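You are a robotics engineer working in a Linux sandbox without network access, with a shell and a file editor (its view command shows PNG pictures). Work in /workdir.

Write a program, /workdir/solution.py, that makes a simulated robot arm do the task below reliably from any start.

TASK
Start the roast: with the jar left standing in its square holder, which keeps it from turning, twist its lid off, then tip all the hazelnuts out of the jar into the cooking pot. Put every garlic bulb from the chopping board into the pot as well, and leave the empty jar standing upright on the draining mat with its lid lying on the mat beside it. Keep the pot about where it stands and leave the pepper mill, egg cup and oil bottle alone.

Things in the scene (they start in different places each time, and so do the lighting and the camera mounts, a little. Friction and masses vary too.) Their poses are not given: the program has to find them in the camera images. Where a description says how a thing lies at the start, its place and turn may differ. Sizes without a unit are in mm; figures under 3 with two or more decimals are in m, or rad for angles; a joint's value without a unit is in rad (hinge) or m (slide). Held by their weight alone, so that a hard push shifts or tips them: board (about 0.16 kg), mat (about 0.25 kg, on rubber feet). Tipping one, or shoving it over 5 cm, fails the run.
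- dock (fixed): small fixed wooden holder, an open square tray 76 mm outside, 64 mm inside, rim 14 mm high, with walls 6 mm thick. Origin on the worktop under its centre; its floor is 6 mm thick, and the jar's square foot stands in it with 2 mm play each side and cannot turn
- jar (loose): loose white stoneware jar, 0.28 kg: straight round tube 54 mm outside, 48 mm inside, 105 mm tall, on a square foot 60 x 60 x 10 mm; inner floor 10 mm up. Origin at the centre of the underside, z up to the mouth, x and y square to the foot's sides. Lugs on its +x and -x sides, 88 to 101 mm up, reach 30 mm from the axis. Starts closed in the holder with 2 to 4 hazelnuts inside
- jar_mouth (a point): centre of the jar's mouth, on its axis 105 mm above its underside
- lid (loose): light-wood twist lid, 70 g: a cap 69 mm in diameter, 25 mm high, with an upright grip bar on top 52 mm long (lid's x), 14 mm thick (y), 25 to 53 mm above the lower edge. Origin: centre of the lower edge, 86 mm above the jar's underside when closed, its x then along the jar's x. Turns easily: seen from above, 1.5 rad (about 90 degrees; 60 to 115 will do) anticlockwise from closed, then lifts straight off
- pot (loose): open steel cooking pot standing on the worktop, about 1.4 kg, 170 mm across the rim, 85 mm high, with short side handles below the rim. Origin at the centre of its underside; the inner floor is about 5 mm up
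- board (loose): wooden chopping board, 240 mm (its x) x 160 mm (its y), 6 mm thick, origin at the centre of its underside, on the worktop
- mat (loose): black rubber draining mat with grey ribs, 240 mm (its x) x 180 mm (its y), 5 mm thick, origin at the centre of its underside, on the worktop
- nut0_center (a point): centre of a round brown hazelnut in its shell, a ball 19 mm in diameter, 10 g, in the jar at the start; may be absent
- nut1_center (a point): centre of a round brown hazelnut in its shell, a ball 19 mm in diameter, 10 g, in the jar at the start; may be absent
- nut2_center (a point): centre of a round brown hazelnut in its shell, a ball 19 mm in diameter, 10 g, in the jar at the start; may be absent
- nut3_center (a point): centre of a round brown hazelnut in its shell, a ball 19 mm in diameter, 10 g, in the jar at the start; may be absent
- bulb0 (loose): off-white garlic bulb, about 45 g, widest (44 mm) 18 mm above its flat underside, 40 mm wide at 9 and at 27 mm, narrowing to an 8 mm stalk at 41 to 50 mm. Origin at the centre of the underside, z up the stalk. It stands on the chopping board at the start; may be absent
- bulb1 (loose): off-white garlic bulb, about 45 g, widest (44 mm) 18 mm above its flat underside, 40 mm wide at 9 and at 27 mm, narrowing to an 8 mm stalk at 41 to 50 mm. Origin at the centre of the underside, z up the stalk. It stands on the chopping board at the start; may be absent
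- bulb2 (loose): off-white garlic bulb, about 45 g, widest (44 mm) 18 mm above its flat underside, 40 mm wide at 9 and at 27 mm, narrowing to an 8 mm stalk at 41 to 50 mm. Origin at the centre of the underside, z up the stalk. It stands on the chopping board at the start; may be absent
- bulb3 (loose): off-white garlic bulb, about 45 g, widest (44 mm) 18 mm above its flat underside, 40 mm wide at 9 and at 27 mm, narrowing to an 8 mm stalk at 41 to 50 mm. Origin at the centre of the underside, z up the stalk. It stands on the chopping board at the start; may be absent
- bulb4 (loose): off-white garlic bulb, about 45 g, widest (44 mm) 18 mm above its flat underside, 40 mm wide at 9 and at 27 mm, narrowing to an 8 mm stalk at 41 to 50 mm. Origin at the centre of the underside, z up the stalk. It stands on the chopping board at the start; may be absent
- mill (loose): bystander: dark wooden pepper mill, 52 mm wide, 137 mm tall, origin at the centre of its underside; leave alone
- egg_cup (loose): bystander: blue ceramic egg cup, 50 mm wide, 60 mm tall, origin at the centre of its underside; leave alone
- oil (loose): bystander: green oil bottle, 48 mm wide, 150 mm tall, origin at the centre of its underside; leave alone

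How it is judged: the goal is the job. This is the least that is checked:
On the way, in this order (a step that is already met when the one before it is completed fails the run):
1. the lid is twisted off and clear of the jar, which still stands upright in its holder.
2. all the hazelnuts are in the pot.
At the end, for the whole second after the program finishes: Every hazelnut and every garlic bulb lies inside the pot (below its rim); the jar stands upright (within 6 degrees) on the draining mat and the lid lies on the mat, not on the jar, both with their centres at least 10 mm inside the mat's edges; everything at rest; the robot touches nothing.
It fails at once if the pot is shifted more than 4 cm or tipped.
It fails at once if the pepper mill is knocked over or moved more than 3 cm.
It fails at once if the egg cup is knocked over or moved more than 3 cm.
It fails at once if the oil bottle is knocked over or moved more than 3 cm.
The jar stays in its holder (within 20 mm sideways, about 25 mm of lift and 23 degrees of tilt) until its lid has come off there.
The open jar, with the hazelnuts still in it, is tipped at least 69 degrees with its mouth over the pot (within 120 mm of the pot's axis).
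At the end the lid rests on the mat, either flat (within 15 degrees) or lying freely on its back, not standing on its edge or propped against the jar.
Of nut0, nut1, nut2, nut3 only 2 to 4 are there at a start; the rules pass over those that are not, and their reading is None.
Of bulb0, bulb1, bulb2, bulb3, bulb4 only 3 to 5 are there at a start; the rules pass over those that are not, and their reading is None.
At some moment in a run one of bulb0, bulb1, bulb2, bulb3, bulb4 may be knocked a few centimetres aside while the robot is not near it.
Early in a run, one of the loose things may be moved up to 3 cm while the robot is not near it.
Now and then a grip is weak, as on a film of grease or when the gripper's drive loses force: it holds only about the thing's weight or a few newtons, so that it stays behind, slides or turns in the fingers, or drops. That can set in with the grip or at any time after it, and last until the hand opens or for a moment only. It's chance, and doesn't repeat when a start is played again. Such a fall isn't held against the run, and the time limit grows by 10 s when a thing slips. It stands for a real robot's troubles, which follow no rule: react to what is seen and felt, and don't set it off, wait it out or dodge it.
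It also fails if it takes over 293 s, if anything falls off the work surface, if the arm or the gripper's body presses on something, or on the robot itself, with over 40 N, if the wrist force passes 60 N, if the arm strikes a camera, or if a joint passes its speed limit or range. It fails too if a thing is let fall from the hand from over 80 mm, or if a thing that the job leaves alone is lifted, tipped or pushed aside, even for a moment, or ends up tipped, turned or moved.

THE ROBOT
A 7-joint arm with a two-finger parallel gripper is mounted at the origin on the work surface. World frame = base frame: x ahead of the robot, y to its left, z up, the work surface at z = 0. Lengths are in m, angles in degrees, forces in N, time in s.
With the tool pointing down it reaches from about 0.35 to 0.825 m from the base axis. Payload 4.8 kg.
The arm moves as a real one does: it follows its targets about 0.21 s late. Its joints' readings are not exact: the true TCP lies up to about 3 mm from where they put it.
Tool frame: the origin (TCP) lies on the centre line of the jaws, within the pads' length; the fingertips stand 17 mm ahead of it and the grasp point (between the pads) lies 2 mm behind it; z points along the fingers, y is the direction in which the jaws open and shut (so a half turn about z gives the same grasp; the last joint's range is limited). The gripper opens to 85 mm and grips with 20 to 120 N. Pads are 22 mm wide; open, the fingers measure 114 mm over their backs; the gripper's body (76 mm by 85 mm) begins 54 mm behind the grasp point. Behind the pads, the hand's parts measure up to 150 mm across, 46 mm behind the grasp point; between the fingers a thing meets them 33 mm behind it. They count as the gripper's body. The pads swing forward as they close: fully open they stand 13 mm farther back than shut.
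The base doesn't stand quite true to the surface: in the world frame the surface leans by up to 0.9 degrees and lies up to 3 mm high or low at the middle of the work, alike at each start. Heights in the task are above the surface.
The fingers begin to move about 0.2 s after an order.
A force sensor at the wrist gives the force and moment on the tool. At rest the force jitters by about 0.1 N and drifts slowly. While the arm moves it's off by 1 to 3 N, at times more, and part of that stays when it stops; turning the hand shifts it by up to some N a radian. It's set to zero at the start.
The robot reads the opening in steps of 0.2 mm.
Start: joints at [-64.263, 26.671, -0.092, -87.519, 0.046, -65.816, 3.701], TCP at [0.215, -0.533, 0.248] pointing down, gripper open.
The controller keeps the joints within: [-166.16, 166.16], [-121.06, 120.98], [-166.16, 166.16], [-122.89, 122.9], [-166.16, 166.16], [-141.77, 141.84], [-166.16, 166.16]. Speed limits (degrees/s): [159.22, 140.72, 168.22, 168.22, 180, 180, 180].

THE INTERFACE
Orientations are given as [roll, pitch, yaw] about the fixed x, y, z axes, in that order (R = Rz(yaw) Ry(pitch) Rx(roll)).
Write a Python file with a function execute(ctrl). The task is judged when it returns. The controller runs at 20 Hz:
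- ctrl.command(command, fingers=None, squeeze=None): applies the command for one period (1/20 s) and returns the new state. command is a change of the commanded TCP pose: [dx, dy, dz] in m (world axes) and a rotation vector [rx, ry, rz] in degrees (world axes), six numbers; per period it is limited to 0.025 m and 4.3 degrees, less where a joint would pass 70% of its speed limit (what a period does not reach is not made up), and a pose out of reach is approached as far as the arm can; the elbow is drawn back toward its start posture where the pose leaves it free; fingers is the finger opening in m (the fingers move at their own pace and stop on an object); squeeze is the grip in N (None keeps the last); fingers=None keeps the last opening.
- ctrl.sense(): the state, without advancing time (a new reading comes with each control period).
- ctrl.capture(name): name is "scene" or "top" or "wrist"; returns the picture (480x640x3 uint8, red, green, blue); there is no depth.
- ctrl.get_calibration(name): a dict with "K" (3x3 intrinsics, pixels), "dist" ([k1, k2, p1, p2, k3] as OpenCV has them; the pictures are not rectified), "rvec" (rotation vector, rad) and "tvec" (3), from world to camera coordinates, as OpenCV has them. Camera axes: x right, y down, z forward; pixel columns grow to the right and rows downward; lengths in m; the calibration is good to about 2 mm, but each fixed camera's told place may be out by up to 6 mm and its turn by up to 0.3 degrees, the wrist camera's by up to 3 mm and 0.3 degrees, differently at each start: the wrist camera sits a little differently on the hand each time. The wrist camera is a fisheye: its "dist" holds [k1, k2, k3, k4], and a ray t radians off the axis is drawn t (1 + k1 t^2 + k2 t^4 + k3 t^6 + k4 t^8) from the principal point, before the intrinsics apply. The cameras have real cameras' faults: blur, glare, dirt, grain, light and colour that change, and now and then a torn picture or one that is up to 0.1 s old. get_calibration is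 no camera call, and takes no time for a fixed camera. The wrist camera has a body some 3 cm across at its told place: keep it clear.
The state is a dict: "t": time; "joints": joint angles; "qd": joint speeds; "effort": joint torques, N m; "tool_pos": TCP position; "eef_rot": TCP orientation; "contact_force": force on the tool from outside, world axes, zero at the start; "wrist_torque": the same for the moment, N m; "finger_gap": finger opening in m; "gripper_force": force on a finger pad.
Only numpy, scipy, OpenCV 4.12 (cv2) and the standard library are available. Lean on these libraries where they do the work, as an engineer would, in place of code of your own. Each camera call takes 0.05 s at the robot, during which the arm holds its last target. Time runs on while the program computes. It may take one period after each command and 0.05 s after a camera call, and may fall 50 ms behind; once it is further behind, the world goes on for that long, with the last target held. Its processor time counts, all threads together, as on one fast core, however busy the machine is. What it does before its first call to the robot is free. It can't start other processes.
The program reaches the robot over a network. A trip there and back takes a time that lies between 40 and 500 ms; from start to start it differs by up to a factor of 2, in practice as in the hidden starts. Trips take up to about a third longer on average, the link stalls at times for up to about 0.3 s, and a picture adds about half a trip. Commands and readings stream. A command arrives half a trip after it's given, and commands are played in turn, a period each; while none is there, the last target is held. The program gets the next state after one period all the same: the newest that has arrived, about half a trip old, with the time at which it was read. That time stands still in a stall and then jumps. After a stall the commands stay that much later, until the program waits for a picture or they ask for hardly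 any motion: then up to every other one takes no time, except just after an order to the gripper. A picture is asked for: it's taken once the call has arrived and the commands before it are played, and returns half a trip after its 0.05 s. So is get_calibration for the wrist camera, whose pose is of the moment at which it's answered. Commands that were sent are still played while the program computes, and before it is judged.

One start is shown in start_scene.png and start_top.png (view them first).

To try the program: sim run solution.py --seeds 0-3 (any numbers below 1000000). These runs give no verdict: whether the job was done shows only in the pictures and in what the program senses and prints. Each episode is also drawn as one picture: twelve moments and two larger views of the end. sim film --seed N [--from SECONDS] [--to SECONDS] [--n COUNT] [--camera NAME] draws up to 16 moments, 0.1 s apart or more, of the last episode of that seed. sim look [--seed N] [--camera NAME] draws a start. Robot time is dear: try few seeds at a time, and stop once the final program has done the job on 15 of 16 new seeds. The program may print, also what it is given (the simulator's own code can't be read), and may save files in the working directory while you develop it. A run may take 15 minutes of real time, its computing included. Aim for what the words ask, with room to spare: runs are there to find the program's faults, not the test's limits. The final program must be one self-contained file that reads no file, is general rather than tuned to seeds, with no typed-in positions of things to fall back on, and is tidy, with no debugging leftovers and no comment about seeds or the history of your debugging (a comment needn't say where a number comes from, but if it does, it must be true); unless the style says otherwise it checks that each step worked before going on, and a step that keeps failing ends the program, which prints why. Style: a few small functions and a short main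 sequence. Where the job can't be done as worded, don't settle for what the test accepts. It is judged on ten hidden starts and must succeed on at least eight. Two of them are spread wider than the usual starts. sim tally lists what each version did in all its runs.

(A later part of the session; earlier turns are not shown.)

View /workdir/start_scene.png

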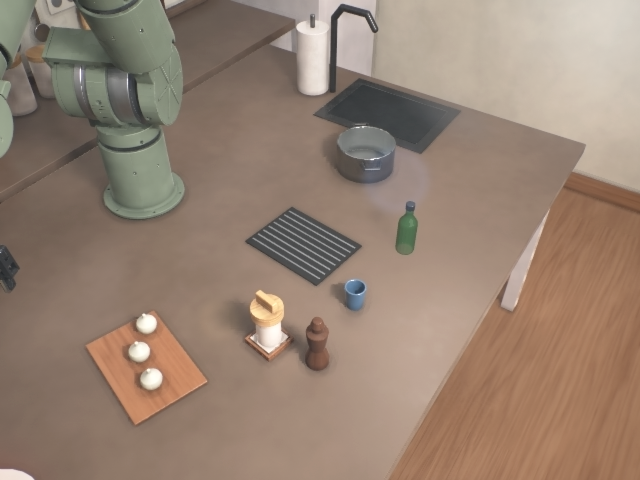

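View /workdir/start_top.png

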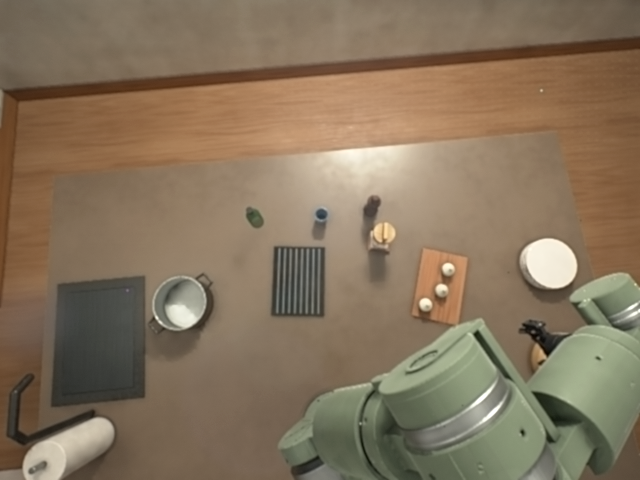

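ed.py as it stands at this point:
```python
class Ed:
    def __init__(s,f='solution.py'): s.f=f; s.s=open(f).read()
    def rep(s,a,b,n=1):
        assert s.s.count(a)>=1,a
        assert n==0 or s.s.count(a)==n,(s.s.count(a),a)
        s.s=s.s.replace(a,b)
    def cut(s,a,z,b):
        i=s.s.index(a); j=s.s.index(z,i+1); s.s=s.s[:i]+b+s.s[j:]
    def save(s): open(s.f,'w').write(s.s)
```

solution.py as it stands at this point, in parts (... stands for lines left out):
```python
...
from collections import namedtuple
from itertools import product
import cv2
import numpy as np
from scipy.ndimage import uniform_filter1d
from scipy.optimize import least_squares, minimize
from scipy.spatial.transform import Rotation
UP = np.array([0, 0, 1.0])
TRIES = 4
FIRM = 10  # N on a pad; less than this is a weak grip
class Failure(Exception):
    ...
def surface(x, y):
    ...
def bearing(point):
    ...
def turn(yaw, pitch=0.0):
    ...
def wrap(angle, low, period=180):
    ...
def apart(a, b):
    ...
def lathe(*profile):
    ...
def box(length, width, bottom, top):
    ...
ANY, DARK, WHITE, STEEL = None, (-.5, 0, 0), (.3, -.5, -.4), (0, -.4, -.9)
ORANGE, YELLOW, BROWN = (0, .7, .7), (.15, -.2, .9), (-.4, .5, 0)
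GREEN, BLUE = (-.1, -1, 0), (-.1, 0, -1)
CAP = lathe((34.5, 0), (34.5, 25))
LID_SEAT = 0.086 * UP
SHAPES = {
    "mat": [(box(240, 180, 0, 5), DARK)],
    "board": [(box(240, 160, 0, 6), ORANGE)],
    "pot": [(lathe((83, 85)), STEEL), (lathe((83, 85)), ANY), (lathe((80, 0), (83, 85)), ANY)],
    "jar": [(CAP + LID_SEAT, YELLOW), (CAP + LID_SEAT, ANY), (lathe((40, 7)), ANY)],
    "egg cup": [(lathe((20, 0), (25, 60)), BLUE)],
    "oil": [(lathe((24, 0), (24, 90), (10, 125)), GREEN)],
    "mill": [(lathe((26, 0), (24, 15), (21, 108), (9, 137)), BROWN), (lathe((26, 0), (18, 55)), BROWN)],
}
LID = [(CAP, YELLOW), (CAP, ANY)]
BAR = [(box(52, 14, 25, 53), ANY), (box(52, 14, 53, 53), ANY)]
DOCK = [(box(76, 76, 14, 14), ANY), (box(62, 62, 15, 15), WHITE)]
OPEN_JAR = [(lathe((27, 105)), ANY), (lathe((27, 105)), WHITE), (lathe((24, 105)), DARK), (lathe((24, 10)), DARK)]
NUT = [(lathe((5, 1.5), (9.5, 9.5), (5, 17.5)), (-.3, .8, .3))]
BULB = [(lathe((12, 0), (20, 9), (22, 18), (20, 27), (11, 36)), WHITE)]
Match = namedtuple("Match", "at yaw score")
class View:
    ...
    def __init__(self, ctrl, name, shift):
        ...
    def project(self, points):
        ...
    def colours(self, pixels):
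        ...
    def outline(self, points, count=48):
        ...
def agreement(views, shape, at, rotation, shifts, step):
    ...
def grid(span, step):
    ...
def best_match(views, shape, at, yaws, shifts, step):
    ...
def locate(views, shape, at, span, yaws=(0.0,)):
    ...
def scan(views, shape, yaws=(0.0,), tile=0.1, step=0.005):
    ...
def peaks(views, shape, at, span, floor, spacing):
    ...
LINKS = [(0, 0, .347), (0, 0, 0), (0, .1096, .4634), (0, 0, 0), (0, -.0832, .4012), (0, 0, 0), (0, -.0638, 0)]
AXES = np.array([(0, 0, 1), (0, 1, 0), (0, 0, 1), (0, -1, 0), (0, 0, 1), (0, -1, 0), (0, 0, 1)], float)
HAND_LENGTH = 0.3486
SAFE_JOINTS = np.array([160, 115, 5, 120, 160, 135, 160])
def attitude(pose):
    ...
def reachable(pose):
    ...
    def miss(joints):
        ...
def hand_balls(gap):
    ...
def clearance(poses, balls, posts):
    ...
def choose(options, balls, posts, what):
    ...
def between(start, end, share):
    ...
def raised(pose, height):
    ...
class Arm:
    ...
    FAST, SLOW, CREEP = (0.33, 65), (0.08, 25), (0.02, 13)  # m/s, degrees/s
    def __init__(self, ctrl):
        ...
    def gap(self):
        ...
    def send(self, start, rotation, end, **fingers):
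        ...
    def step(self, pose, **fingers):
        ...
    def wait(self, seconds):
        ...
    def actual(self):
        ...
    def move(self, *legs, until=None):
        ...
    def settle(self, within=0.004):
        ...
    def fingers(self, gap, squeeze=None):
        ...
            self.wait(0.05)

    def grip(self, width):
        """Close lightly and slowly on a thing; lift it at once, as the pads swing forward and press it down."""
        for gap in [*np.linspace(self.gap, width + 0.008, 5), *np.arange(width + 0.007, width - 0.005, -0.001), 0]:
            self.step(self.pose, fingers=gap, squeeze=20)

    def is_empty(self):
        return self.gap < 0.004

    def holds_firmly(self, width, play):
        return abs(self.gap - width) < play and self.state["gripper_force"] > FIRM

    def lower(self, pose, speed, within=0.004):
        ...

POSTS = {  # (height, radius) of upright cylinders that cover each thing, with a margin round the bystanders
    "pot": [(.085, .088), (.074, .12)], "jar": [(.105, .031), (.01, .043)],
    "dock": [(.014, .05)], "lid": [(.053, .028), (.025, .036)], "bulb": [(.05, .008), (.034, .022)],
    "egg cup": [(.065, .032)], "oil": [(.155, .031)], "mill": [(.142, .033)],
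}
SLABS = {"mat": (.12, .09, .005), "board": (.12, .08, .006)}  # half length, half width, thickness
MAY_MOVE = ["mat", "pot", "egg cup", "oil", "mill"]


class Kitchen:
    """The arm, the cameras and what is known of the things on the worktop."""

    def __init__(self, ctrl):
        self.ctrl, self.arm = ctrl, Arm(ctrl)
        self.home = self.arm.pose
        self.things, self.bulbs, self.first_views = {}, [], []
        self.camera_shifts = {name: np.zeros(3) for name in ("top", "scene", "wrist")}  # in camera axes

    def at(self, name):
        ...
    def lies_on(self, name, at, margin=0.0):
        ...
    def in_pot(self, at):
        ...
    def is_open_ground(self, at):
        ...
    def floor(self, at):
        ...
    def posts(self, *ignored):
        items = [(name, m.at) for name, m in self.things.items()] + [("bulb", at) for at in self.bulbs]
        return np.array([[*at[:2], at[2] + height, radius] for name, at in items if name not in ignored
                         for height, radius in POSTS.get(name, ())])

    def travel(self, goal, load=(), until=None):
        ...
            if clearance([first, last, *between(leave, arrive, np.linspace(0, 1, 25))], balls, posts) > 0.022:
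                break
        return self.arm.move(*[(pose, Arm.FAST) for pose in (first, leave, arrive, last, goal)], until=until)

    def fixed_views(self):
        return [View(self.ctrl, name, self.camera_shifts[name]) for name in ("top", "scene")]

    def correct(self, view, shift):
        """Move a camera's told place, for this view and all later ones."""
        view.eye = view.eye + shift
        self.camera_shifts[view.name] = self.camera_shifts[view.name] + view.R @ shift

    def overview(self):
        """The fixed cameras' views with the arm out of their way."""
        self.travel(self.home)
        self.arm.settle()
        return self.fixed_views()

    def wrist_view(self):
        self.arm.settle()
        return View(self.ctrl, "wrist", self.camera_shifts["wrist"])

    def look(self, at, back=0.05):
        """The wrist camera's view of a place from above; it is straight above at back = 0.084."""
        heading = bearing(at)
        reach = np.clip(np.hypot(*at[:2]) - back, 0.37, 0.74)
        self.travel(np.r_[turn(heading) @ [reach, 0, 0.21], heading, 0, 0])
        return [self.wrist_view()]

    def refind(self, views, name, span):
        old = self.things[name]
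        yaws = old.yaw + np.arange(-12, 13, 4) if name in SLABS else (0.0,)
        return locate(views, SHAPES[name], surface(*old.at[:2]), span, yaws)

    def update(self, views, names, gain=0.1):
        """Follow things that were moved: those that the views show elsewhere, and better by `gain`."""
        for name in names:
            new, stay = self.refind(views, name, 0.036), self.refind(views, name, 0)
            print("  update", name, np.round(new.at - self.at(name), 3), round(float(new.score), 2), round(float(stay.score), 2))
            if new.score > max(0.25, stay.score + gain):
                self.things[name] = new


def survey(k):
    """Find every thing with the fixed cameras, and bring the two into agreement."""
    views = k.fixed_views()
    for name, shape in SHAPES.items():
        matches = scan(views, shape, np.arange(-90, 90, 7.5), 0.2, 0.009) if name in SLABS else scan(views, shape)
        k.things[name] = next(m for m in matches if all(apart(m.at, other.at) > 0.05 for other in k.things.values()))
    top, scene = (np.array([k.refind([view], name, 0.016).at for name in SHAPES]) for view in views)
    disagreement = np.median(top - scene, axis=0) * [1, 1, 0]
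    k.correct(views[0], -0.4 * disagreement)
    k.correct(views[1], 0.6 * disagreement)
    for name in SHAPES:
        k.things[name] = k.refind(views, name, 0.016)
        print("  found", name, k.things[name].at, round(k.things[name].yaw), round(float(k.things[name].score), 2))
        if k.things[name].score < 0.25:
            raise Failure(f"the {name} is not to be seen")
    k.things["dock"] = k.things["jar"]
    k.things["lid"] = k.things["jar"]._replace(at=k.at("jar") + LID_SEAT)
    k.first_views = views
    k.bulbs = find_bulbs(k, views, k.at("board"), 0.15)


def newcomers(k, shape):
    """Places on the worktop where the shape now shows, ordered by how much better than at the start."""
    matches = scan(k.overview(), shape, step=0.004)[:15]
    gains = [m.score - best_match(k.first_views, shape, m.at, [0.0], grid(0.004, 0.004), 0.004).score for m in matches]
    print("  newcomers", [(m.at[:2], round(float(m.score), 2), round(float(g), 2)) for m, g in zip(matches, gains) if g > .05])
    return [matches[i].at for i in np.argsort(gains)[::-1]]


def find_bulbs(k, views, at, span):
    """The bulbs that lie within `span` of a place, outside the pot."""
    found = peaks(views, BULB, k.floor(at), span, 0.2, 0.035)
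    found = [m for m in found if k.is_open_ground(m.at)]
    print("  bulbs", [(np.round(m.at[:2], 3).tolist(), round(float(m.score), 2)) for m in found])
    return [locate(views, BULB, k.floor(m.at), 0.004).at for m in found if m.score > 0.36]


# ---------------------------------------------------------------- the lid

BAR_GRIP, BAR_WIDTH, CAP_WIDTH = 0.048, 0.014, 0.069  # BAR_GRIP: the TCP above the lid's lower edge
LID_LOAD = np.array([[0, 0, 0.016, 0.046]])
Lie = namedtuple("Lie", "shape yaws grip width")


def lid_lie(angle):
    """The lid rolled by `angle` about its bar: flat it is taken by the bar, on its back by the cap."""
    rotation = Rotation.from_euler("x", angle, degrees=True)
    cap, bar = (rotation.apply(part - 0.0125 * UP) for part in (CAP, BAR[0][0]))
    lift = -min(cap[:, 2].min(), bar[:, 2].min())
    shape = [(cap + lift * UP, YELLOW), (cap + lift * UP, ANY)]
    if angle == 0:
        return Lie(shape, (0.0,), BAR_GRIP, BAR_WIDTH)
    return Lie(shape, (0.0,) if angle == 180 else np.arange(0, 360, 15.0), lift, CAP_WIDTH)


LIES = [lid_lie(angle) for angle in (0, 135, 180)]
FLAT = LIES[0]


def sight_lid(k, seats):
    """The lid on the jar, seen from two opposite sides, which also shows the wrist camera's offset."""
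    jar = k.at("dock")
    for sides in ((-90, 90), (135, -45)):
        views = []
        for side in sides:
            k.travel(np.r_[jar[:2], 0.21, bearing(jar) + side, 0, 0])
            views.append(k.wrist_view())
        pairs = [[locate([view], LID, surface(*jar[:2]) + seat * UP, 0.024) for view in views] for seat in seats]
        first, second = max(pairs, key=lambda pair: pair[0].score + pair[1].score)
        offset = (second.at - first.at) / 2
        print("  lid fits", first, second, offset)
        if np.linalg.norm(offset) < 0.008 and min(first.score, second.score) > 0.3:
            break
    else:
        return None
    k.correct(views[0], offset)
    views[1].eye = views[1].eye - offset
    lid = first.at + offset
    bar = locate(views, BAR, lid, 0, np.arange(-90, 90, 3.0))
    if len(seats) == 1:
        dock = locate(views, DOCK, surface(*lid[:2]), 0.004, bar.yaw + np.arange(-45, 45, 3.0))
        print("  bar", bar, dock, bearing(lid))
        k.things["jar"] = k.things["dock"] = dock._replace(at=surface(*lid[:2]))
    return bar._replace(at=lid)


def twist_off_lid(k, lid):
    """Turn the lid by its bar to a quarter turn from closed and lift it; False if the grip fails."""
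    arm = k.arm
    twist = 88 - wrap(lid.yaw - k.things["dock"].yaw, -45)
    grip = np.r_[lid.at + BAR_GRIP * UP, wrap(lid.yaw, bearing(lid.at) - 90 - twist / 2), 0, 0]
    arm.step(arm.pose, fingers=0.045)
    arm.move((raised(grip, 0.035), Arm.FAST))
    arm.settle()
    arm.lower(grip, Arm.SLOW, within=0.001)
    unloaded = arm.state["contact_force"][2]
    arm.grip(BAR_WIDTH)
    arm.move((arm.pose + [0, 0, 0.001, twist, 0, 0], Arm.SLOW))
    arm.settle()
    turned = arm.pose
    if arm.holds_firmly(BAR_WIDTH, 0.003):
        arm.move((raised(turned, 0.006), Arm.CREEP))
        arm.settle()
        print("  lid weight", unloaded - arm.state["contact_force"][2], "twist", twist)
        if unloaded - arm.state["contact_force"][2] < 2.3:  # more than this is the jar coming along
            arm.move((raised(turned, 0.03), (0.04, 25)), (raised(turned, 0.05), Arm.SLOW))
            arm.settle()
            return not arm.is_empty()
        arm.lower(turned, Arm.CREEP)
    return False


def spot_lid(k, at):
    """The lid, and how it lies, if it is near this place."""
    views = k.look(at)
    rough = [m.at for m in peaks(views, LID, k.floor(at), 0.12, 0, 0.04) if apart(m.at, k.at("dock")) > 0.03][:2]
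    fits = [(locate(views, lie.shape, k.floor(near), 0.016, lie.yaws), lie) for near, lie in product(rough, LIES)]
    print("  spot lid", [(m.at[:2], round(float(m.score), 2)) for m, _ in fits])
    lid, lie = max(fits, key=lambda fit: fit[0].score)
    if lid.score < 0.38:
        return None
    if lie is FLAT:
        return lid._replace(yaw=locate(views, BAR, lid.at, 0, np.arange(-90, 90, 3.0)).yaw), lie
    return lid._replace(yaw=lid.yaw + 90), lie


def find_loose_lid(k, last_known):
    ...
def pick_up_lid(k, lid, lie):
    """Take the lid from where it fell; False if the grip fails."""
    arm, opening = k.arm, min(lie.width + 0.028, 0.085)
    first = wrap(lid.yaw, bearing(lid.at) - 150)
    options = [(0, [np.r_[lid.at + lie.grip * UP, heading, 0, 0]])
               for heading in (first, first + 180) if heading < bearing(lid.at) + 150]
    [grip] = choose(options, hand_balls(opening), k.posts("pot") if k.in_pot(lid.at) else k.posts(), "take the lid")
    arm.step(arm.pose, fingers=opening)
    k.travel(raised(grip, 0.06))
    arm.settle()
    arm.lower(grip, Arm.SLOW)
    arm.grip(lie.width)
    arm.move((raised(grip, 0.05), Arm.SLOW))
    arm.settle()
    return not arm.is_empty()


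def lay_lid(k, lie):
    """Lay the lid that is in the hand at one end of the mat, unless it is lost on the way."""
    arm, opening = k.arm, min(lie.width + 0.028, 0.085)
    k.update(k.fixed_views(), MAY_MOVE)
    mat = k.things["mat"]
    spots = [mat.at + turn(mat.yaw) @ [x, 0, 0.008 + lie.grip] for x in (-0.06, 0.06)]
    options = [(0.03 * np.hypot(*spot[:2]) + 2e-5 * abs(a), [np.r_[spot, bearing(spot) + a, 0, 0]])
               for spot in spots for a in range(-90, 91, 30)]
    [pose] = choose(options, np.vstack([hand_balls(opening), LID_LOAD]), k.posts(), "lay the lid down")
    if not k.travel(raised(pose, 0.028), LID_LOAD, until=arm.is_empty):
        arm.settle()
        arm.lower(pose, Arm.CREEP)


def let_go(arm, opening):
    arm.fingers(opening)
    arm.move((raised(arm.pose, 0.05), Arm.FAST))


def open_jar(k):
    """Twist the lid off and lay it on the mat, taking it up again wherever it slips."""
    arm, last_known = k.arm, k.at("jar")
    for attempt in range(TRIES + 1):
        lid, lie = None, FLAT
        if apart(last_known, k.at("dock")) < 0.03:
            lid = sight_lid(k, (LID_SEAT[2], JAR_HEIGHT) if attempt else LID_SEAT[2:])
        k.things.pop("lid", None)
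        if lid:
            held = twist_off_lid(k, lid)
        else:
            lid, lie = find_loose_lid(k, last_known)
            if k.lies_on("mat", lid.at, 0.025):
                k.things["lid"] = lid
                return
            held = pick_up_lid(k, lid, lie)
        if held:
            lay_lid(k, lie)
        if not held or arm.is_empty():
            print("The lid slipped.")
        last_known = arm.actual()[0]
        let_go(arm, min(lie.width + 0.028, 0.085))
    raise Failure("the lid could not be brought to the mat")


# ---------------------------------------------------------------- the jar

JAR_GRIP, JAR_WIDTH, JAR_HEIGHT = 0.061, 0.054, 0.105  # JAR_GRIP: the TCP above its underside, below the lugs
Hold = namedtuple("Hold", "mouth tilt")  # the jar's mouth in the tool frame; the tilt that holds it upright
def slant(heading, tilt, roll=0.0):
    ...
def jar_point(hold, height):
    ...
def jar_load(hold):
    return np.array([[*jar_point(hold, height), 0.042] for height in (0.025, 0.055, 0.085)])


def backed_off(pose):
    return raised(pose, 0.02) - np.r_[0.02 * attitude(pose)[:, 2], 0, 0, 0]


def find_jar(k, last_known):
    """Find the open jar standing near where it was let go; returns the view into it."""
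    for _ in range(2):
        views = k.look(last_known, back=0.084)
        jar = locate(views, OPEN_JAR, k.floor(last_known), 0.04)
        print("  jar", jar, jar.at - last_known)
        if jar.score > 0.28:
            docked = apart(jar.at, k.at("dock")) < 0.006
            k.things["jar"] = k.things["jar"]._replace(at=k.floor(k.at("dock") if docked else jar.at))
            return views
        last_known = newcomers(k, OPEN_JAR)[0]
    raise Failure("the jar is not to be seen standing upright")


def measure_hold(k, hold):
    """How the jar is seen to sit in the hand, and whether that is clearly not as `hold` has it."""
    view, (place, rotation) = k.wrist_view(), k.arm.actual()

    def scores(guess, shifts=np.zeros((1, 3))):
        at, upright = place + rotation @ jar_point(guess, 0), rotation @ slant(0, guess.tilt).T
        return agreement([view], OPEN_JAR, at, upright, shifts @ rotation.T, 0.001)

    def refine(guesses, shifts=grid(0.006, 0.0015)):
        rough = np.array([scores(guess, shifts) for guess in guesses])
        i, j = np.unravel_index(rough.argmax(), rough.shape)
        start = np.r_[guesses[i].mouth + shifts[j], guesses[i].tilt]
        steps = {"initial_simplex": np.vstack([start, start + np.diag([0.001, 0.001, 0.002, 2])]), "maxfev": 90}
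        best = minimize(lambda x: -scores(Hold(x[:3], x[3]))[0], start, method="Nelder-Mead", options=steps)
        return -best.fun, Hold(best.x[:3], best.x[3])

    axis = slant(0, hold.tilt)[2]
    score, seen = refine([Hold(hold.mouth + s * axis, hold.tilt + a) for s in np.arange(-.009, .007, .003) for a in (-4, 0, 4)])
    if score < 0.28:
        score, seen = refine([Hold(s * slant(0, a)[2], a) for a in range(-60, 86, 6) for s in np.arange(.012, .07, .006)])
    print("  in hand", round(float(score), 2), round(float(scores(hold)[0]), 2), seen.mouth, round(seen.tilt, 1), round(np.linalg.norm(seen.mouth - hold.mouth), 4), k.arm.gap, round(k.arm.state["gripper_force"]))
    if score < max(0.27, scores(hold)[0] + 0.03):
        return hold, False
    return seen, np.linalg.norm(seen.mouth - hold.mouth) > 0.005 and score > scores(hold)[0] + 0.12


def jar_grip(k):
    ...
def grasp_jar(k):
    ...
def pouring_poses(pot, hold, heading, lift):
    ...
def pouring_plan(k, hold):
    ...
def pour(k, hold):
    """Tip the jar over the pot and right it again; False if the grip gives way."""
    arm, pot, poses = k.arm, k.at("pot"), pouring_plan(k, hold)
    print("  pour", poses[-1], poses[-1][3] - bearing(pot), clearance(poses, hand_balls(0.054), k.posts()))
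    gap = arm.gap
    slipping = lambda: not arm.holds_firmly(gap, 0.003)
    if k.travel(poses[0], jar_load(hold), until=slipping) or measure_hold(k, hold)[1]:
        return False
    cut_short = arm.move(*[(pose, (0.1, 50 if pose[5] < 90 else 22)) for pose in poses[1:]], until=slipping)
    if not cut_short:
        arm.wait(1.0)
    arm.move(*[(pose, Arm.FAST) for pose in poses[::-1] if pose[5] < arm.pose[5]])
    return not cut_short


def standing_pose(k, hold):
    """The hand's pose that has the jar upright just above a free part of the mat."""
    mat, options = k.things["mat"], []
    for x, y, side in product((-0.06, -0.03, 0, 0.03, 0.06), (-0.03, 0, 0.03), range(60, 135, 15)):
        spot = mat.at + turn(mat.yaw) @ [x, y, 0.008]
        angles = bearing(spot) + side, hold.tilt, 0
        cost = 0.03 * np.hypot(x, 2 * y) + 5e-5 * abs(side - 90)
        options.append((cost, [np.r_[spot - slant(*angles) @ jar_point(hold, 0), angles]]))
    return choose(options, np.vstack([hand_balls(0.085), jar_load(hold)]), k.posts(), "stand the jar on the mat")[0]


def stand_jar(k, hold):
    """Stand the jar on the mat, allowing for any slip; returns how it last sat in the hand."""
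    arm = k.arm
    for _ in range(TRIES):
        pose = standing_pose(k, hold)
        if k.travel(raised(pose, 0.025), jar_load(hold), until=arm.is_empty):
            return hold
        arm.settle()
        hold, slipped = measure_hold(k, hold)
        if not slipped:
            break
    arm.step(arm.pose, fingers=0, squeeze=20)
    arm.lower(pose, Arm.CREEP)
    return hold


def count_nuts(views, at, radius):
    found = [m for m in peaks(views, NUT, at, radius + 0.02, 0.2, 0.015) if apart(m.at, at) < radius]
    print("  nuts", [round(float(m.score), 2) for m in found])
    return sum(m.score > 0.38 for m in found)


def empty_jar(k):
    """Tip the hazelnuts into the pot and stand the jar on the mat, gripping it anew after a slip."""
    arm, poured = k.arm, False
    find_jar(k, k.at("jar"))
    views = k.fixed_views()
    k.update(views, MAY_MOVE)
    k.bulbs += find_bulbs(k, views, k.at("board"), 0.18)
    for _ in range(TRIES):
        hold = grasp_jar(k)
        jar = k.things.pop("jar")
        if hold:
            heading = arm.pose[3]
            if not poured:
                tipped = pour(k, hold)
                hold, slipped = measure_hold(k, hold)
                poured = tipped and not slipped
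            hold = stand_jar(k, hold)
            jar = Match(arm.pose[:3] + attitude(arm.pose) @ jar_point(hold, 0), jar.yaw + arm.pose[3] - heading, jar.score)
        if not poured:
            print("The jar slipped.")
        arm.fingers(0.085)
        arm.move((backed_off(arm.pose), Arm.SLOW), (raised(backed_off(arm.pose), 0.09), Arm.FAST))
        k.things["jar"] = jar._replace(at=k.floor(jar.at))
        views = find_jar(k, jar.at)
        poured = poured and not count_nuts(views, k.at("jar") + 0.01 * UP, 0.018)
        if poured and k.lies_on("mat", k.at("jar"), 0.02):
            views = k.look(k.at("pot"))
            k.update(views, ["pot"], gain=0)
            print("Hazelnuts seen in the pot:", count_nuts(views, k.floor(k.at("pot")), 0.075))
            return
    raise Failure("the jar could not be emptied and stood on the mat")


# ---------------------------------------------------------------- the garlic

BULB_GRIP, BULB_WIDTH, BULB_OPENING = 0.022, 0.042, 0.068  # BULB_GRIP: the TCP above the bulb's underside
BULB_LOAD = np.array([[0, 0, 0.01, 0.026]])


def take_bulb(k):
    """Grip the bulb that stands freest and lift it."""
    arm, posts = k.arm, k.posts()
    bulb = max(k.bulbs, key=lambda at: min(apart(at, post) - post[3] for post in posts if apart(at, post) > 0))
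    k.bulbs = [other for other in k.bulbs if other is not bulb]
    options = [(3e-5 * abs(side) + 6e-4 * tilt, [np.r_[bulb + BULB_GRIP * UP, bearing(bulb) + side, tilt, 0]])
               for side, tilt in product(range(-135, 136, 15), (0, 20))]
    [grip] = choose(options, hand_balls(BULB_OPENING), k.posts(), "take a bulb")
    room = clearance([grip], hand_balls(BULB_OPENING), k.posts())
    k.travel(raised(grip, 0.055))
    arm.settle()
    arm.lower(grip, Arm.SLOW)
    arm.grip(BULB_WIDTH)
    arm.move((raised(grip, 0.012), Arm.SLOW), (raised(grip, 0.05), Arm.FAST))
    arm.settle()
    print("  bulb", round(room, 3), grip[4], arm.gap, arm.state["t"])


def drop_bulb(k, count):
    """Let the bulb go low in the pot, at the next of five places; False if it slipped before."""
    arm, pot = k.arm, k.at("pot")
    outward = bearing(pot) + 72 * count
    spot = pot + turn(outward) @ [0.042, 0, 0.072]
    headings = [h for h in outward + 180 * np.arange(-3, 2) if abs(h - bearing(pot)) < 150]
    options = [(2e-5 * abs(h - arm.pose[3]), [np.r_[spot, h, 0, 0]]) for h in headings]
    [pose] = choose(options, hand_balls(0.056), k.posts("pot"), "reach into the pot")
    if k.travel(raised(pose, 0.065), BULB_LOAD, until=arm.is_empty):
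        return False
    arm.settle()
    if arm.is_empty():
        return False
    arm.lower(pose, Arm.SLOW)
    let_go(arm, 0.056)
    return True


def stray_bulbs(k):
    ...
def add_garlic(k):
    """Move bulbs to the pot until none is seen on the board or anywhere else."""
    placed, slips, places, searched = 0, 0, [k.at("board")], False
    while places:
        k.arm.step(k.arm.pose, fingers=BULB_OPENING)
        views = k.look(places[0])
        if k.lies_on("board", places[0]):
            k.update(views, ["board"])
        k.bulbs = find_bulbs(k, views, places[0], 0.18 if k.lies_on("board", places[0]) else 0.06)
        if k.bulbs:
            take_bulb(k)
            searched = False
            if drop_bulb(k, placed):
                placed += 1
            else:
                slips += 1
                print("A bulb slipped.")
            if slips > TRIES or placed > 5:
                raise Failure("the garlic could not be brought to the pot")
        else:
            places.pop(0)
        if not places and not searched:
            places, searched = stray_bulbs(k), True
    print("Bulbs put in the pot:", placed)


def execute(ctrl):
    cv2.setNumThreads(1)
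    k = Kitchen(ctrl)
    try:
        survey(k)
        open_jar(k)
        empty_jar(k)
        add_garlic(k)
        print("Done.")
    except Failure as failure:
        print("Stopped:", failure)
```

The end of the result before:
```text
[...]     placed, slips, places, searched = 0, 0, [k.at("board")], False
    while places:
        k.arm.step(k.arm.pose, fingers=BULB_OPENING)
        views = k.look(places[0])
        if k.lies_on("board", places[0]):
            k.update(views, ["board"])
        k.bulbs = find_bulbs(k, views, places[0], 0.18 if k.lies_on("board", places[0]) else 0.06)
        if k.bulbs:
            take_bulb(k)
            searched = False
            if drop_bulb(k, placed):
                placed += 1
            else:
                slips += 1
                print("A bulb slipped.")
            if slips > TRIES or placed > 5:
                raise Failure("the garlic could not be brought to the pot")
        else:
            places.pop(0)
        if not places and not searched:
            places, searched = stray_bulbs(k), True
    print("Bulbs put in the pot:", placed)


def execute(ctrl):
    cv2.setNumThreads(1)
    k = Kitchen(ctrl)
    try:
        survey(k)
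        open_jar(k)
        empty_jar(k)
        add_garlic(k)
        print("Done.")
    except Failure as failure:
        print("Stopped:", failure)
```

```bash
cd /workdir; cp solution.py verbose.py; cat > edit7.py <<'E'
from ed import Ed
import re
e=Ed()
e.s=re.sub(r'^ *print\(f?"  .*\n','',e.s,flags=re.M)
e.rep('''SLABS = {''','''FOOTPRINTS = {"pot": .1, "dock": .03, "jar": .045, "lid": .04, "egg cup": .035, "oil": .035, "mill": .035}
SLABS = {''')
e.rep('''MAY_MOVE = ["mat", "pot", "egg cup", "oil", "mill"]''','''BYSTANDERS = ["egg cup", "oil", "mill"]''')
e.rep('MAY_MOVE','["mat", "pot", *BYSTANDERS]',0)
e.cut('        taken = {','    def floor','''        free = all(apart(at, m.at) > FOOTPRINTS.get(name, 0) for name, m in self.things.items())
        return free and 0.32 < np.hypot(*at[:2]) < 0.83

''')
e.rep('''        self.things, self.bulbs, self.first_views = {}, [], []
''','''        self.things, self.bulbs, self.first_views = {}, [], []
        self.former_places = []  # of bystanders that seem to have moved; the hand keeps clear of these too
''')
e.rep('''        items = [(name, m.at) for name, m in self.things.items()] + [("bulb", at) for at in self.bulbs]
''','''        """Upright posts (x, y, top, radius) that stand for the things in the hand's way."""
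        items = [(name, m.at) for name, m in self.things.items()] + [("bulb", at) for at in self.bulbs]
        items += self.former_places
''')
e.rep('''                self.things[name] = new
''','''                if name in BYSTANDERS:
                    self.former_places.append((name, self.at(name)))
                self.things[name] = new
''')
e.rep('def look(self, at, back=0.05):','def look(self, at, back=0.03):')
e.rep('[reach, 0, 0.21]','[reach, 0, 0.225]')
e.rep('''    def refind(self, views, name, span):
''','''    def refind(self, views, name, span):
        """The best match for a thing within `span` of its known place."""
''')
e.rep('''    k.bulbs = find_bulbs(k, views, k.at("board"), 0.15)
''','''    k.bulbs = find_bulbs(k, views, k.at("board"))
    print("Bulbs on the board:", len(k.bulbs))
''')
e.cut('def find_bulbs(','# -------','''def find_bulbs(k, views, at):
    """The bulbs around a place, but for those in the pot."""
    found = peaks(views, BULB, k.floor(at), 0.18 if k.lies_on("board", at) else 0.06, 0.36, 0.035)
    return [locate(views, BULB, k.floor(m.at), 0.004).at for m in found if k.is_open_ground(m.at)]


''')
e.rep('k.bulbs += find_bulbs(k, views, k.at("board"), 0.18)','k.bulbs += find_bulbs(k, views, k.at("board"))')
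e.rep('find_bulbs(k, views, places[0], 0.18 if k.lies_on("board", places[0]) else 0.06)','find_bulbs(k, views, places[0])')
# lid
e.rep('Lie = namedtuple("Lie", "shape yaws grip width")','Lie = namedtuple("Lie", "shape yaws grip width opening")  # a way for the lid to lie, and how to take it then')
e.rep('return Lie(shape, (0.0,), BAR_GRIP, BAR_WIDTH)','return Lie(shape, (0.0,), BAR_GRIP, BAR_WIDTH, 0.045)')
e.rep('lift, CAP_WIDTH)','lift, CAP_WIDTH, 0.085)')
e.cut('def sight_lid(','def twist_off_lid','''def bar_yaw(views, lid_at):
    return locate(views, BAR, lid_at, 0, np.arange(-90, 90, 3.0)).yaw


def sight_lid(k, untouched):
    """The lid, if it is on the jar. Seen from two opposite sides, so that the camera's offset cancels."""
    dock = k.at("dock")
    seats = [surface(*dock[:2]) + LID_SEAT + rise * UP for rise in ((0,) if untouched else (0, 0.01, 0.02))]
    for sides in ((-90, 90), (135, -45))[:1 + untouched]:
        views = []
        for side in sides:
            k.travel(np.r_[dock[:2], 0.21, bearing(dock) + side, 0, 0])
            views.append(k.wrist_view())
        pairs = [[locate([view], LID, seat, 0.024) for view in views] for seat in seats]
        first, second = max(pairs, key=lambda pair: pair[0].score + pair[1].score)
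        offset = (second.at - first.at) / 2
        if np.linalg.norm(offset) < 0.01 and min(first.score, second.score) > 0.3:
            break
    else:
        return None
    views[0].eye, views[1].eye, at = views[0].eye + offset, views[1].eye - offset, first.at + offset
    lid = Match(at, bar_yaw(views, at), first.score)
    if untouched:
        k.camera_shifts["wrist"] = views[0].R @ offset
        square = locate(views, DOCK, surface(*at[:2]), 0.004, lid.yaw + np.arange(-45, 45, 3.0))
        k.things["jar"] = k.things["dock"] = square._replace(at=surface(*at[:2]))
    return lid


''')
e.cut('    def correct(','    def overview','')
e.rep('''    k.correct(views[0], -0.4 * disagreement)
    k.correct(views[1], 0.6 * disagreement)
''','''    for view, share in zip(views, (-0.4, 0.6)):
        view.eye = view.eye + share * disagreement
        k.camera_shifts[view.name] = view.R @ (share * disagreement)
''')
e.rep('arm.step(arm.pose, fingers=0.045)','arm.step(arm.pose, fingers=FLAT.opening)')
e.rep('''    if lid.score < 0.38:
        return None
    if lie is FLAT:
        return lid._replace(yaw=locate(views, BAR, lid.at, 0, np.arange(-90, 90, 3.0)).yaw), lie
    return lid._replace(yaw=lid.yaw + 90), lie
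''','''    if lid.score < 0.44:
        return None
    return lid._replace(yaw=bar_yaw(views, lid.at) if lie is FLAT else lid.yaw + 90), lie
''')
e.rep('"""The lid, and how it lies, if it is near this place."""','"""The lid (its yaw being the heading to take it at) and how it lies, if it is near this place."""')
e.rep('arm, opening = k.arm, min(lie.width + 0.028, 0.085)','arm = k.arm',0)
e.rep('''    [grip] = choose(options, hand_balls(opening), k.posts("pot") if k.in_pot(lid.at) else k.posts(), "take the lid")
    arm.step(arm.pose, fingers=opening)''','''    posts = k.posts("pot") if k.in_pot(lid.at) else k.posts()
    [grip] = choose(options, hand_balls(lie.opening), posts, "take the lid")
    arm.step(arm.pose, fingers=lie.opening)''')
e.cut('''    options = [(0.03 * np.hypot(*spot[:2])''','    if not k.travel','''    options = [(0.05 * abs(np.hypot(*spot[:2]) - 0.43) + 2e-5 * abs(side), [np.r_[spot, bearing(spot) + side, 0, 0]])
               for spot, side in product(spots, range(-90, 91, 30))]
    [pose] = choose(options, np.vstack([hand_balls(lie.opening), LID_LOAD]), k.posts(), "lay the lid down")
''')
e.cut('def let_go(','def open_jar','')
e.rep('    def is_empty(self):','''    def let_go(self, opening):
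        self.fingers(opening)
        self.move((raised(self.pose, 0.05), self.FAST))

    def is_empty(self):''')
e.rep('let_go(arm, 0.056)','arm.let_go(0.056)')
e.cut('def open_jar(','    raise Failure("the lid could not','''def open_jar(k):
    """Twist the lid off and lay it on the mat, taking it up again wherever it slips."""
    arm, last_known, laid = k.arm, k.at("jar"), False
    for attempt in range(TRIES + 1):
        lid, lie = None, FLAT
        if not laid and apart(last_known, k.at("dock")) < 0.18:
            lid = sight_lid(k, untouched=attempt == 0)
        k.things.pop("lid", None)
        if lid:
            held = twist_off_lid(k, lid)
        else:
            lid, lie = find_loose_lid(k, last_known)
            if k.lies_on("mat", lid.at, 0.03):
                k.things["lid"] = lid
                print("The lid lies on the mat.")
                return
            held = pick_up_lid(k, lid, lie)
        if held:
            lay_lid(k, lie)
        laid, last_known = held and not arm.is_empty(), arm.actual()[0]
        if not laid:
            print("The lid slipped.")
        arm.let_go(lie.opening)
''')
# jar
e.rep('''    axis = slant(0, hold.tilt)[2]
    score, seen = refine([Hold(hold.mouth + s * axis, hold.tilt + a) for s in np.arange(-.009, .007, .003) for a in (-4, 0, 4)])
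    if score < 0.28:
        score, seen = refine([Hold(s * slant(0, a)[2], a) for a in range(-60, 86, 6) for s in np.arange(.012, .07, .006)])
''','''    score, seen = refine([Hold(jar_point(hold, JAR_HEIGHT + slide), hold.tilt + swing)
                          for slide, swing in product(np.arange(-0.009, 0.007, 0.003), (-4, 0, 4))])
    if score < 0.28:
        score, seen = refine([Hold(out * slant(0, tilt)[2], tilt)
                              for out, tilt in product(np.arange(0.012, 0.07, 0.006), range(-60, 86, 6))])
''')
e.rep('arm, pot, poses = k.arm, k.at("pot"), pouring_plan(k, hold)\n    gap = arm.gap\n','arm, poses, gap = k.arm, pouring_plan(k, hold), k.arm.gap\n')
e.rep('product((-0.06, -0.03, 0, 0.03, 0.06), (-0.03, 0, 0.03), range(60, 135, 15))','product(np.linspace(-0.075, 0.075, 7), (-0.04, 0, 0.04), range(60, 135, 15))')
e.cut('def count_nuts(','# -------','''def count_nuts(views, at, radius):
    return sum(apart(m.at, at) < radius for m in peaks(views, NUT, at, radius + 0.02, 0.38, 0.015))


def carry_jar(k, pour_first):
    """Bring the jar to the mat, by way of the pot if asked; True if it was tipped without a slip."""
    arm, poured = k.arm, False
    hold = grasp_jar(k)
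    jar, heading = k.things.pop("jar"), arm.pose[3]
    if hold and pour_first:
        tipped = pour(k, hold)
        hold, slipped = measure_hold(k, hold)
        poured = tipped and not slipped
    if hold:
        hold = stand_jar(k, hold)
        at = arm.pose[:3] + attitude(arm.pose) @ jar_point(hold, 0)
        jar = Match(k.floor(at), jar.yaw + arm.pose[3] - heading, jar.score)
    arm.fingers(0.085)
    arm.move((backed_off(arm.pose), Arm.SLOW), (raised(backed_off(arm.pose), 0.09), Arm.FAST))
    k.things["jar"] = jar
    return poured


def empty_jar(k):
    """Tip the hazelnuts into the pot and stand the jar on the mat, gripping it anew after a slip."""
    find_jar(k)
    views = k.fixed_views()
    k.update(views, ["mat", "pot", *BYSTANDERS])
    k.bulbs += find_bulbs(k, views, k.at("board"))
    empty = False
    for _ in range(TRIES):
        poured = carry_jar(k, pour_first=not empty)
        views = find_jar(k)
        empty = empty or (poured and count_nuts(views, k.at("jar") + 0.01 * UP, 0.018) == 0)
        if empty and k.lies_on("mat", k.at("jar"), 0.02):
            views = k.look(k.at("pot"))
            k.update(views, ["pot"], gain=0)
            print("The jar stands on the mat. Hazelnuts seen in the pot:", count_nuts(views, k.floor(k.at("pot")), 0.075))
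            return
        print("The jar is on the mat but may not be empty." if poured and not empty else "The jar slipped.")
    raise Failure("the jar could not be emptied and stood on the mat")


''')
e.rep('''def find_jar(k, last_known):
    """Find the open jar standing near where it was let go; returns the view into it."""
''','''def find_jar(k):
    """Find the open jar standing where it was let go, or else anywhere; returns the view into it."""
    last_known = k.at("jar")
''')
e.rep('''    room = clearance([grip], hand_balls(BULB_OPENING), k.posts())
''','')
e.rep('''(raised(grip, 0.05), Arm.FAST))
    arm.settle()
''','''(raised(grip, 0.05), Arm.FAST))
    arm.settle()
''')
e.rep('abs(h - bearing(pot)) < 150','abs(h - bearing(pot)) < 135')
e.rep('''        print("Done.")
''','')
e.rep('''    for sides in ((-90, 90), (135, -45))[:1 + untouched]:''','''    for sides in [(-90, 90), (135, -45)] if untouched else [(-90, 90)]:''')
e.rep('''            print("The jar stands on the mat. Hazelnuts seen in the pot:", count_nuts(views, k.floor(k.at("pot")), 0.075))''','''            nuts = count_nuts(views, k.floor(k.at("pot")), 0.075)
            print("The empty jar stands on the mat. Hazelnuts seen in the pot:", nuts)''')
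e.save()
E
python3 edit7.py; awk 'length>120{print FILENAME": "FNR}' solution.py; wc -l solution.py; sed -n '1,/^# -* the kitchen/p' solution.py
```

```text
solution.py: 206
solution.py: 271
906 solution.py
"""Start the roast: open the jar, tip its hazelnuts into the pot, add the garlic.

Things are found by matching the outlines of their known shapes in the camera pictures.
A place is (x, y, z) in m. A hand pose is (x, y, z, heading, tilt, roll), angles in degrees:
the fingers point down, swung by `tilt` towards `heading`, and turned by `roll` about themselves.
"""
from collections import namedtuple
from itertools import product

import cv2
import numpy as np
from scipy.ndimage import uniform_filter1d
from scipy.optimize import least_squares, minimize
from scipy.spatial.transform import Rotation

UP = np.array([0, 0, 1.0])
TRIES = 4
FIRM = 10  # N on a pad; less than this is a weak grip


class Failure(Exception):
    """A step that could not be done."""


def surface(x, y):
    """The point of the worktop at (x, y); its lean was measured by touch."""
    return np.array([x, y, -0.0028 + 0.0048 * (x - 0.5) + 0.004 * y])


def bearing(point):
    return np.degrees(np.arctan2(point[1], point[0]))


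def turn(yaw, pitch=0.0):
    return Rotation.from_euler("ZY", [yaw, pitch], degrees=True).as_matrix()


def wrap(angle, low, period=180):
    return (angle - low) % period + low


def apart(a, b):
    return np.hypot(a[0] - b[0], a[1] - b[1])


# ---------------------------------------------------------------- seeing

def lathe(*profile):
    """Points on a round body, from (radius, height) pairs in mm."""
    a = np.linspace(0, 2 * np.pi, 36, endpoint=False)
    return np.vstack([np.c_[r * np.cos(a), r * np.sin(a), np.full_like(a, z)] for r, z in profile]) / 1000


def box(length, width, bottom, top):
    return np.array(list(product((-length / 2, length / 2), (-width / 2, width / 2), (bottom, top)))) / 1000


# A shape is a list of convex parts, each with the step in Lab colour expected on entering its outline.
ANY, DARK, WHITE, STEEL = None, (-.5, 0, 0), (.3, -.5, -.4), (0, -.4, -.9)
ORANGE, YELLOW, BROWN = (0, .7, .7), (.15, -.2, .9), (-.4, .5, 0)
GREEN, BLUE = (-.1, -1, 0), (-.1, 0, -1)
CAP = lathe((34.5, 0), (34.5, 25))
LID_SEAT = 0.086 * UP
SHAPES = {
    "mat": [(box(240, 180, 0, 5), DARK)],
    "board": [(box(240, 160, 0, 6), ORANGE)],
    "pot": [(lathe((83, 85)), STEEL), (lathe((83, 85)), ANY), (lathe((80, 0), (83, 85)), ANY)],
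    "jar": [(CAP + LID_SEAT, YELLOW), (CAP + LID_SEAT, ANY), (lathe((40, 7)), ANY)],
    "egg cup": [(lathe((20, 0), (25, 60)), BLUE)],
    "oil": [(lathe((24, 0), (24, 90), (10, 125)), GREEN)],
    "mill": [(lathe((26, 0), (24, 15), (21, 108), (9, 137)), BROWN), (lathe((26, 0), (18, 55)), BROWN)],
}
LID = [(CAP, YELLOW), (CAP, ANY)]
BAR = [(box(52, 14, 25, 53), ANY), (box(52, 14, 53, 53), ANY)]
DOCK = [(box(76, 76, 14, 14), ANY), (box(62, 62, 15, 15), WHITE)]
OPEN_JAR = [(lathe((27, 105)), ANY), (lathe((27, 105)), WHITE), (lathe((24, 105)), DARK), (lathe((24, 10)), DARK)]
NUT = [(lathe((5, 1.5), (9.5, 9.5), (5, 17.5)), (-.3, .8, .3))]
BULB = [(lathe((12, 0), (20, 9), (22, 18), (20, 27), (11, 36)), WHITE)]

Match = namedtuple("Match", "at yaw score")


class View:
    """A picture together with its camera's geometry."""

    def __init__(self, ctrl, name, shift):
        picture, cal = ctrl.capture(name), ctrl.get_calibration(name)
        self.lab = cv2.cvtColor(cv2.GaussianBlur(picture, (0, 0), 0.9).astype("f4") / 255, cv2.COLOR_RGB2Lab)
        self.name, self.K, self.dist = name, np.array(cal["K"], float), np.ravel(cal["dist"])
        self.R = Rotation.from_rotvec(np.ravel(cal["rvec"])).as_matrix()
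        self.eye = -self.R.T @ (np.ravel(cal["tvec"]) - shift)

    def project(self, points):
        local = (np.atleast_2d(points) - self.eye) @ self.R.T
        project = cv2.fisheye.projectPoints if self.name == "wrist" else cv2.projectPoints
        return project(local[None], np.zeros(3), np.zeros(3), self.K, self.dist)[0].reshape(-1, 2)

    def colours(self, pixels):
        return cv2.remap(self.lab, pixels.astype("f4"), None, cv2.INTER_LINEAR, borderMode=cv2.BORDER_REPLICATE)

    def outline(self, points, count=48):
        """Evenly spaced pixels round a convex part, and the outward normals there."""
        corners = cv2.convexHull(self.project(points).astype("f4"))[:, 0]
        sides = np.roll(corners, -1, axis=0) - corners
        lengths = np.linalg.norm(sides, axis=1)
        ends = np.cumsum(lengths)
        along = (np.arange(count) + 0.5) / count * ends[-1]
        i = np.searchsorted(ends, along)
        tangents = sides[i] / lengths[i, None]
        return corners[i] + tangents * (along - ends[i] + lengths[i])[:, None], tangents[:, ::-1] * [1, -1]


def agreement(views, shape, at, rotation, shifts, step):
    """How well the pictures show the shape (1 at best) at each of the places `at + shifts`."""
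    total = 0
    for view, (part, colour) in product(views, shape):
        points = part @ rotation.T + at
        centre = points.mean(axis=0)
        pixels, normals = view.outline(points)
        pixels = pixels + (view.project(centre + shifts) - view.project(centre))[:, None]
        reach = max(1.8, 0.7 * step * view.K[0, 0] / np.linalg.norm(centre - view.eye))
        change = view.colours(pixels - reach * normals) - view.colours(pixels + reach * normals)
        if colour is ANY:
            change = np.linalg.norm(change * np.float32([.4, 1, 1]), axis=2)
        else:
            change = change @ np.float32(colour)
        total = total + (change / (4 + np.abs(change))).mean(axis=1)
    return total / len(views) / len(shape)


def grid(span, step):
    across = step * np.arange(-round(span / step), round(span / step) + 1)
    return np.stack(np.meshgrid(across, across, 0), axis=-1).reshape(-1, 3)


def best_match(views, shape, at, yaws, shifts, step):
    scores = np.array([agreement(views, shape, at, turn(yaw), shifts, step) for yaw in yaws])
    i, j = np.unravel_index(scores.argmax(), scores.shape)
    return Match(at + shifts[j], yaws[i], scores[i, j])


def locate(views, shape, at, span, yaws=(0.0,)):
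    """The best match within `span` of a place, from coarse to fine."""
    for step in (0.004, 0.0015, 0.0005):
        match = best_match(views, shape, at, yaws, grid(span, step), step)
        at, span = match.at, 1.2 * step
        if len(yaws) > 1:
            yaws = match.yaw + (yaws[1] - yaws[0]) * np.linspace(-2 / 3, 2 / 3, 5)
    return match


def scan(views, shape, yaws=(0.0,), tile=0.1, step=0.005):
    """The best match in each tile of the worktop's working area, best first."""
    shifts = grid(tile / 2, step)
    tiles = product(np.arange(0.3 + tile / 2, 0.95, tile), np.arange(-0.6, 0.61, tile))
    return sorted((best_match(views, shape, surface(*xy), yaws, shifts, step) for xy in tiles), key=lambda m: -m.score)


def peaks(views, shape, at, span, floor, spacing):
    """Up to a dozen separate matches within `span` of a place that score at least `floor`, best first."""
    places, scores, step = [], [], 0.002
    for offset in grid(span - 0.03, 0.06):
        shifts = grid(0.03, step)
        places.extend(at + offset + shifts)
        scores.extend(agreement(views, shape, at + offset, np.eye(3), shifts, step))
    places, scores, found = np.array(places), np.array(scores), []
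    while scores.max() >= floor and len(found) < 12:
        found.append(Match(places[scores.argmax()], 0.0, scores.max()))
        scores[np.linalg.norm(places - found[-1].at, axis=1) < spacing] = -1
    return found


# ---------------------------------------------------------------- reach and clearance

LINKS = [(0, 0, .347), (0, 0, 0), (0, .1096, .4634), (0, 0, 0), (0, -.0832, .4012), (0, 0, 0), (0, -.0638, 0)]
AXES = np.array([(0, 0, 1), (0, 1, 0), (0, 0, 1), (0, -1, 0), (0, 0, 1), (0, -1, 0), (0, 0, 1)], float)
HAND_LENGTH = 0.3486
SAFE_JOINTS = np.array([160, 115, 5, 120, 160, 135, 160])


def attitude(pose):
    heading, tilt, roll = pose[3:]
    return Rotation.from_euler("ZYZ", [heading, -tilt, -roll], degrees=True).as_matrix() * [1, -1, -1]


def reachable(pose):
    """Whether the arm takes the pose with its elbow up and every joint clear of its limits."""
    goal = attitude(pose) * [-1, -1, 1]

    def miss(joints):
        place, rotation = np.zeros(3), np.eye(3)
        for link, joint in zip(LINKS, Rotation.from_rotvec(AXES * joints[:, None], degrees=True).as_matrix()):
            place, rotation = place + rotation @ link, rotation @ joint
        return np.r_[place + HAND_LENGTH * rotation[:, 2] - pose[:3], 0.2 * (rotation - goal).ravel()]

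    last = np.clip(bearing(pose) - pose[3] + pose[5], -150, 150)
    guess = [bearing(pose), 45, 0, -90, 0, -65, last]
    return least_squares(miss, guess, bounds=(-SAFE_JOINTS, SAFE_JOINTS), max_nfev=25).cost < 1e-6


def hand_balls(gap):
    """Balls (x, y, z, radius) in the tool frame that cover the fingers, body, wrist and camera."""
    half = 500 * gap
    balls = [(84, -18, -125, 22), (55, -10, -130, 20)]
    for side in (-1, 1):
        balls += [(0, side * (half + 3), 4, 12), (0, side * (half + 6), -18, 14), (0, side * (44 + .28 * half), -48, 19)]
    for a, z in product(np.linspace(0, 2 * np.pi, 12, endpoint=False), (-58, -90, -125, -160, -200, -240, -280)):
        balls.append((39 * np.cos(a), 43 * np.sin(a), z, 3))
    return np.array(balls) / 1000


def clearance(poses, balls, posts):
    """The least distance over the poses between the balls and upright posts (x, y, top, radius)."""
    centres = np.vstack([balls[:, :3] @ attitude(pose).T + pose[:3] for pose in poses])[:, None]
    beside = np.linalg.norm(centres[..., :2] - posts[:, :2], axis=2) - posts[:, 3]
    above = centres[..., 2] - posts[:, 2]
    distance = np.hypot(beside.clip(0), above.clip(0)) + np.maximum(beside, above).clip(None, 0)
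    return (distance - np.tile(balls[:, 3], len(poses))[:, None]).min()


def choose(options, balls, posts, what):
    """From (cost in m, poses) options, the reachable poses with the best clearance for their cost."""
    rated = [(min(clearance(poses, balls, posts), 0.025), cost, poses) for cost, poses in options]
    for room, _, poses in sorted(rated, key=lambda r: r[1] - r[0]):
        if room > -0.004 and all(pose[4] == 0 or reachable(pose) for pose in (poses[0], poses[-1])):
            return poses
    raise Failure(f"there is no room for the hand to {what}")


# ---------------------------------------------------------------- moving

def between(start, end, share):
    """Poses along a straight line, which is bent outward where it would pass close to the base."""
    poses = start + np.outer(share, end - start)
    least = np.interp(share, [0, 1], [min(np.hypot(*pose[:2]), 0.48) for pose in (start, end)])
    poses[:, :2] *= np.maximum(1, least / np.hypot(*poses[:, :2].T))[:, None]
    return poses


def raised(pose, height):
    return pose + np.r_[0, 0, height, 0, 0, 0]


class Arm:
    """Smooth motion of the hand, and its fingers."""

    FAST, SLOW, CREEP = (0.33, 65), (0.08, 25), (0.02, 13)  # m/s, degrees/s

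    def __init__(self, ctrl):
        self.ctrl, self.state = ctrl, ctrl.sense()
        self.pose = np.r_[self.state["tool_pos"], self.state["eef_rot"][2], 0, 0]

    @property
    def gap(self):
        return self.state["finger_gap"]

    def send(self, start, rotation, end, **fingers):
        spin = Rotation.from_matrix(attitude(end) @ rotation.T).as_rotvec(degrees=True)
        self.state = self.ctrl.command(np.r_[end[:3] - start[:3], spin], **fingers)

    def step(self, pose, **fingers):
        self.send(self.pose, attitude(self.pose), pose, **fingers)
        self.pose = pose

    def wait(self, seconds):
        for _ in range(round(20 * seconds)):
            self.step(self.pose)

    def actual(self):
        """The measured place and rotation of the tool."""
        return np.array(self.state["tool_pos"]), Rotation.from_euler("xyz", self.state["eef_rot"], degrees=True).as_matrix()

    def move(self, *legs, until=None):
        """Follow (pose, speed) legs with rounded corners; True if `until` cut the motion short."""
        path = [self.pose] * 8
        for pose, (speed, spin) in legs:
            change = pose - path[-1]
            count = int(20 * max(np.linalg.norm(change[:3]) / speed, np.linalg.norm(change[3:]) / spin)) + 1
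            path.extend(between(path[-1], pose, np.arange(1, count + 1) / count))
        path = np.array(path + [path[-1]] * 8)
        for width in (7, 3):
            path = uniform_filter1d(path, width, axis=0, mode="nearest")
        for pose in path[4:-4]:
            self.step(pose)
            if until and until():
                return True
        return False

    def settle(self, within=0.004):
        """Wait until the arm stands still at its target, and make up for any motion that it left out."""
        self.wait(0.25)
        for _ in range(40):
            place, rotation = self.actual()
            miss = np.linalg.norm(place - self.pose[:3])
            if miss < within and np.abs(self.state["qd"]).max() < 1.0:
                return
            self.wait(0.05)
        if miss > 0.004 and np.linalg.norm(self.state["contact_force"]) < 8:
            self.send(place, rotation, self.pose)
            self.wait(0.6)

    def fingers(self, gap, squeeze=None):
        """Order an opening and wait until the fingers have reached it or stopped on something."""
        start, since, last = self.gap, self.state["t"], self.gap
        self.step(self.pose, fingers=gap, squeeze=squeeze)
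        for _ in range(60):
            if abs(self.gap - last) > 0.0004:
                since, last = self.state["t"], self.gap
            if abs(self.gap - gap) < 0.002 or (abs(last - start) > 0.002 and self.state["t"] - since > 0.2):
                break
            self.wait(0.05)

    def grip(self, width):
        """Close lightly and slowly on a thing; lift it at once, as the pads swing forward and press it down."""
        for gap in [*np.linspace(self.gap, width + 0.008, 5), *np.arange(width + 0.007, width - 0.005, -0.001), 0]:
            self.step(self.pose, fingers=gap, squeeze=20)

    def let_go(self, opening):
        self.fingers(opening)
        self.move((raised(self.pose, 0.05), self.FAST))

    def is_empty(self):
        return self.gap < 0.004

    def holds_firmly(self, width, play):
        return abs(self.gap - width) < play and self.state["gripper_force"] > FIRM

    def lower(self, pose, speed, within=0.004):
        """Go down to a pose, but stop and ease off if the hand meets something."""
        rest = np.array(self.state["contact_force"])
        pressed = lambda: np.linalg.norm(self.state["contact_force"] - rest) > 9
        if self.move((pose, speed), until=pressed):
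            self.step(np.r_[self.pose[:2], max(self.actual()[0][2], self.pose[2]) + 0.002, self.pose[3:]])
        self.settle(within)


# ---------------------------------------------------------------- the kitchen
```

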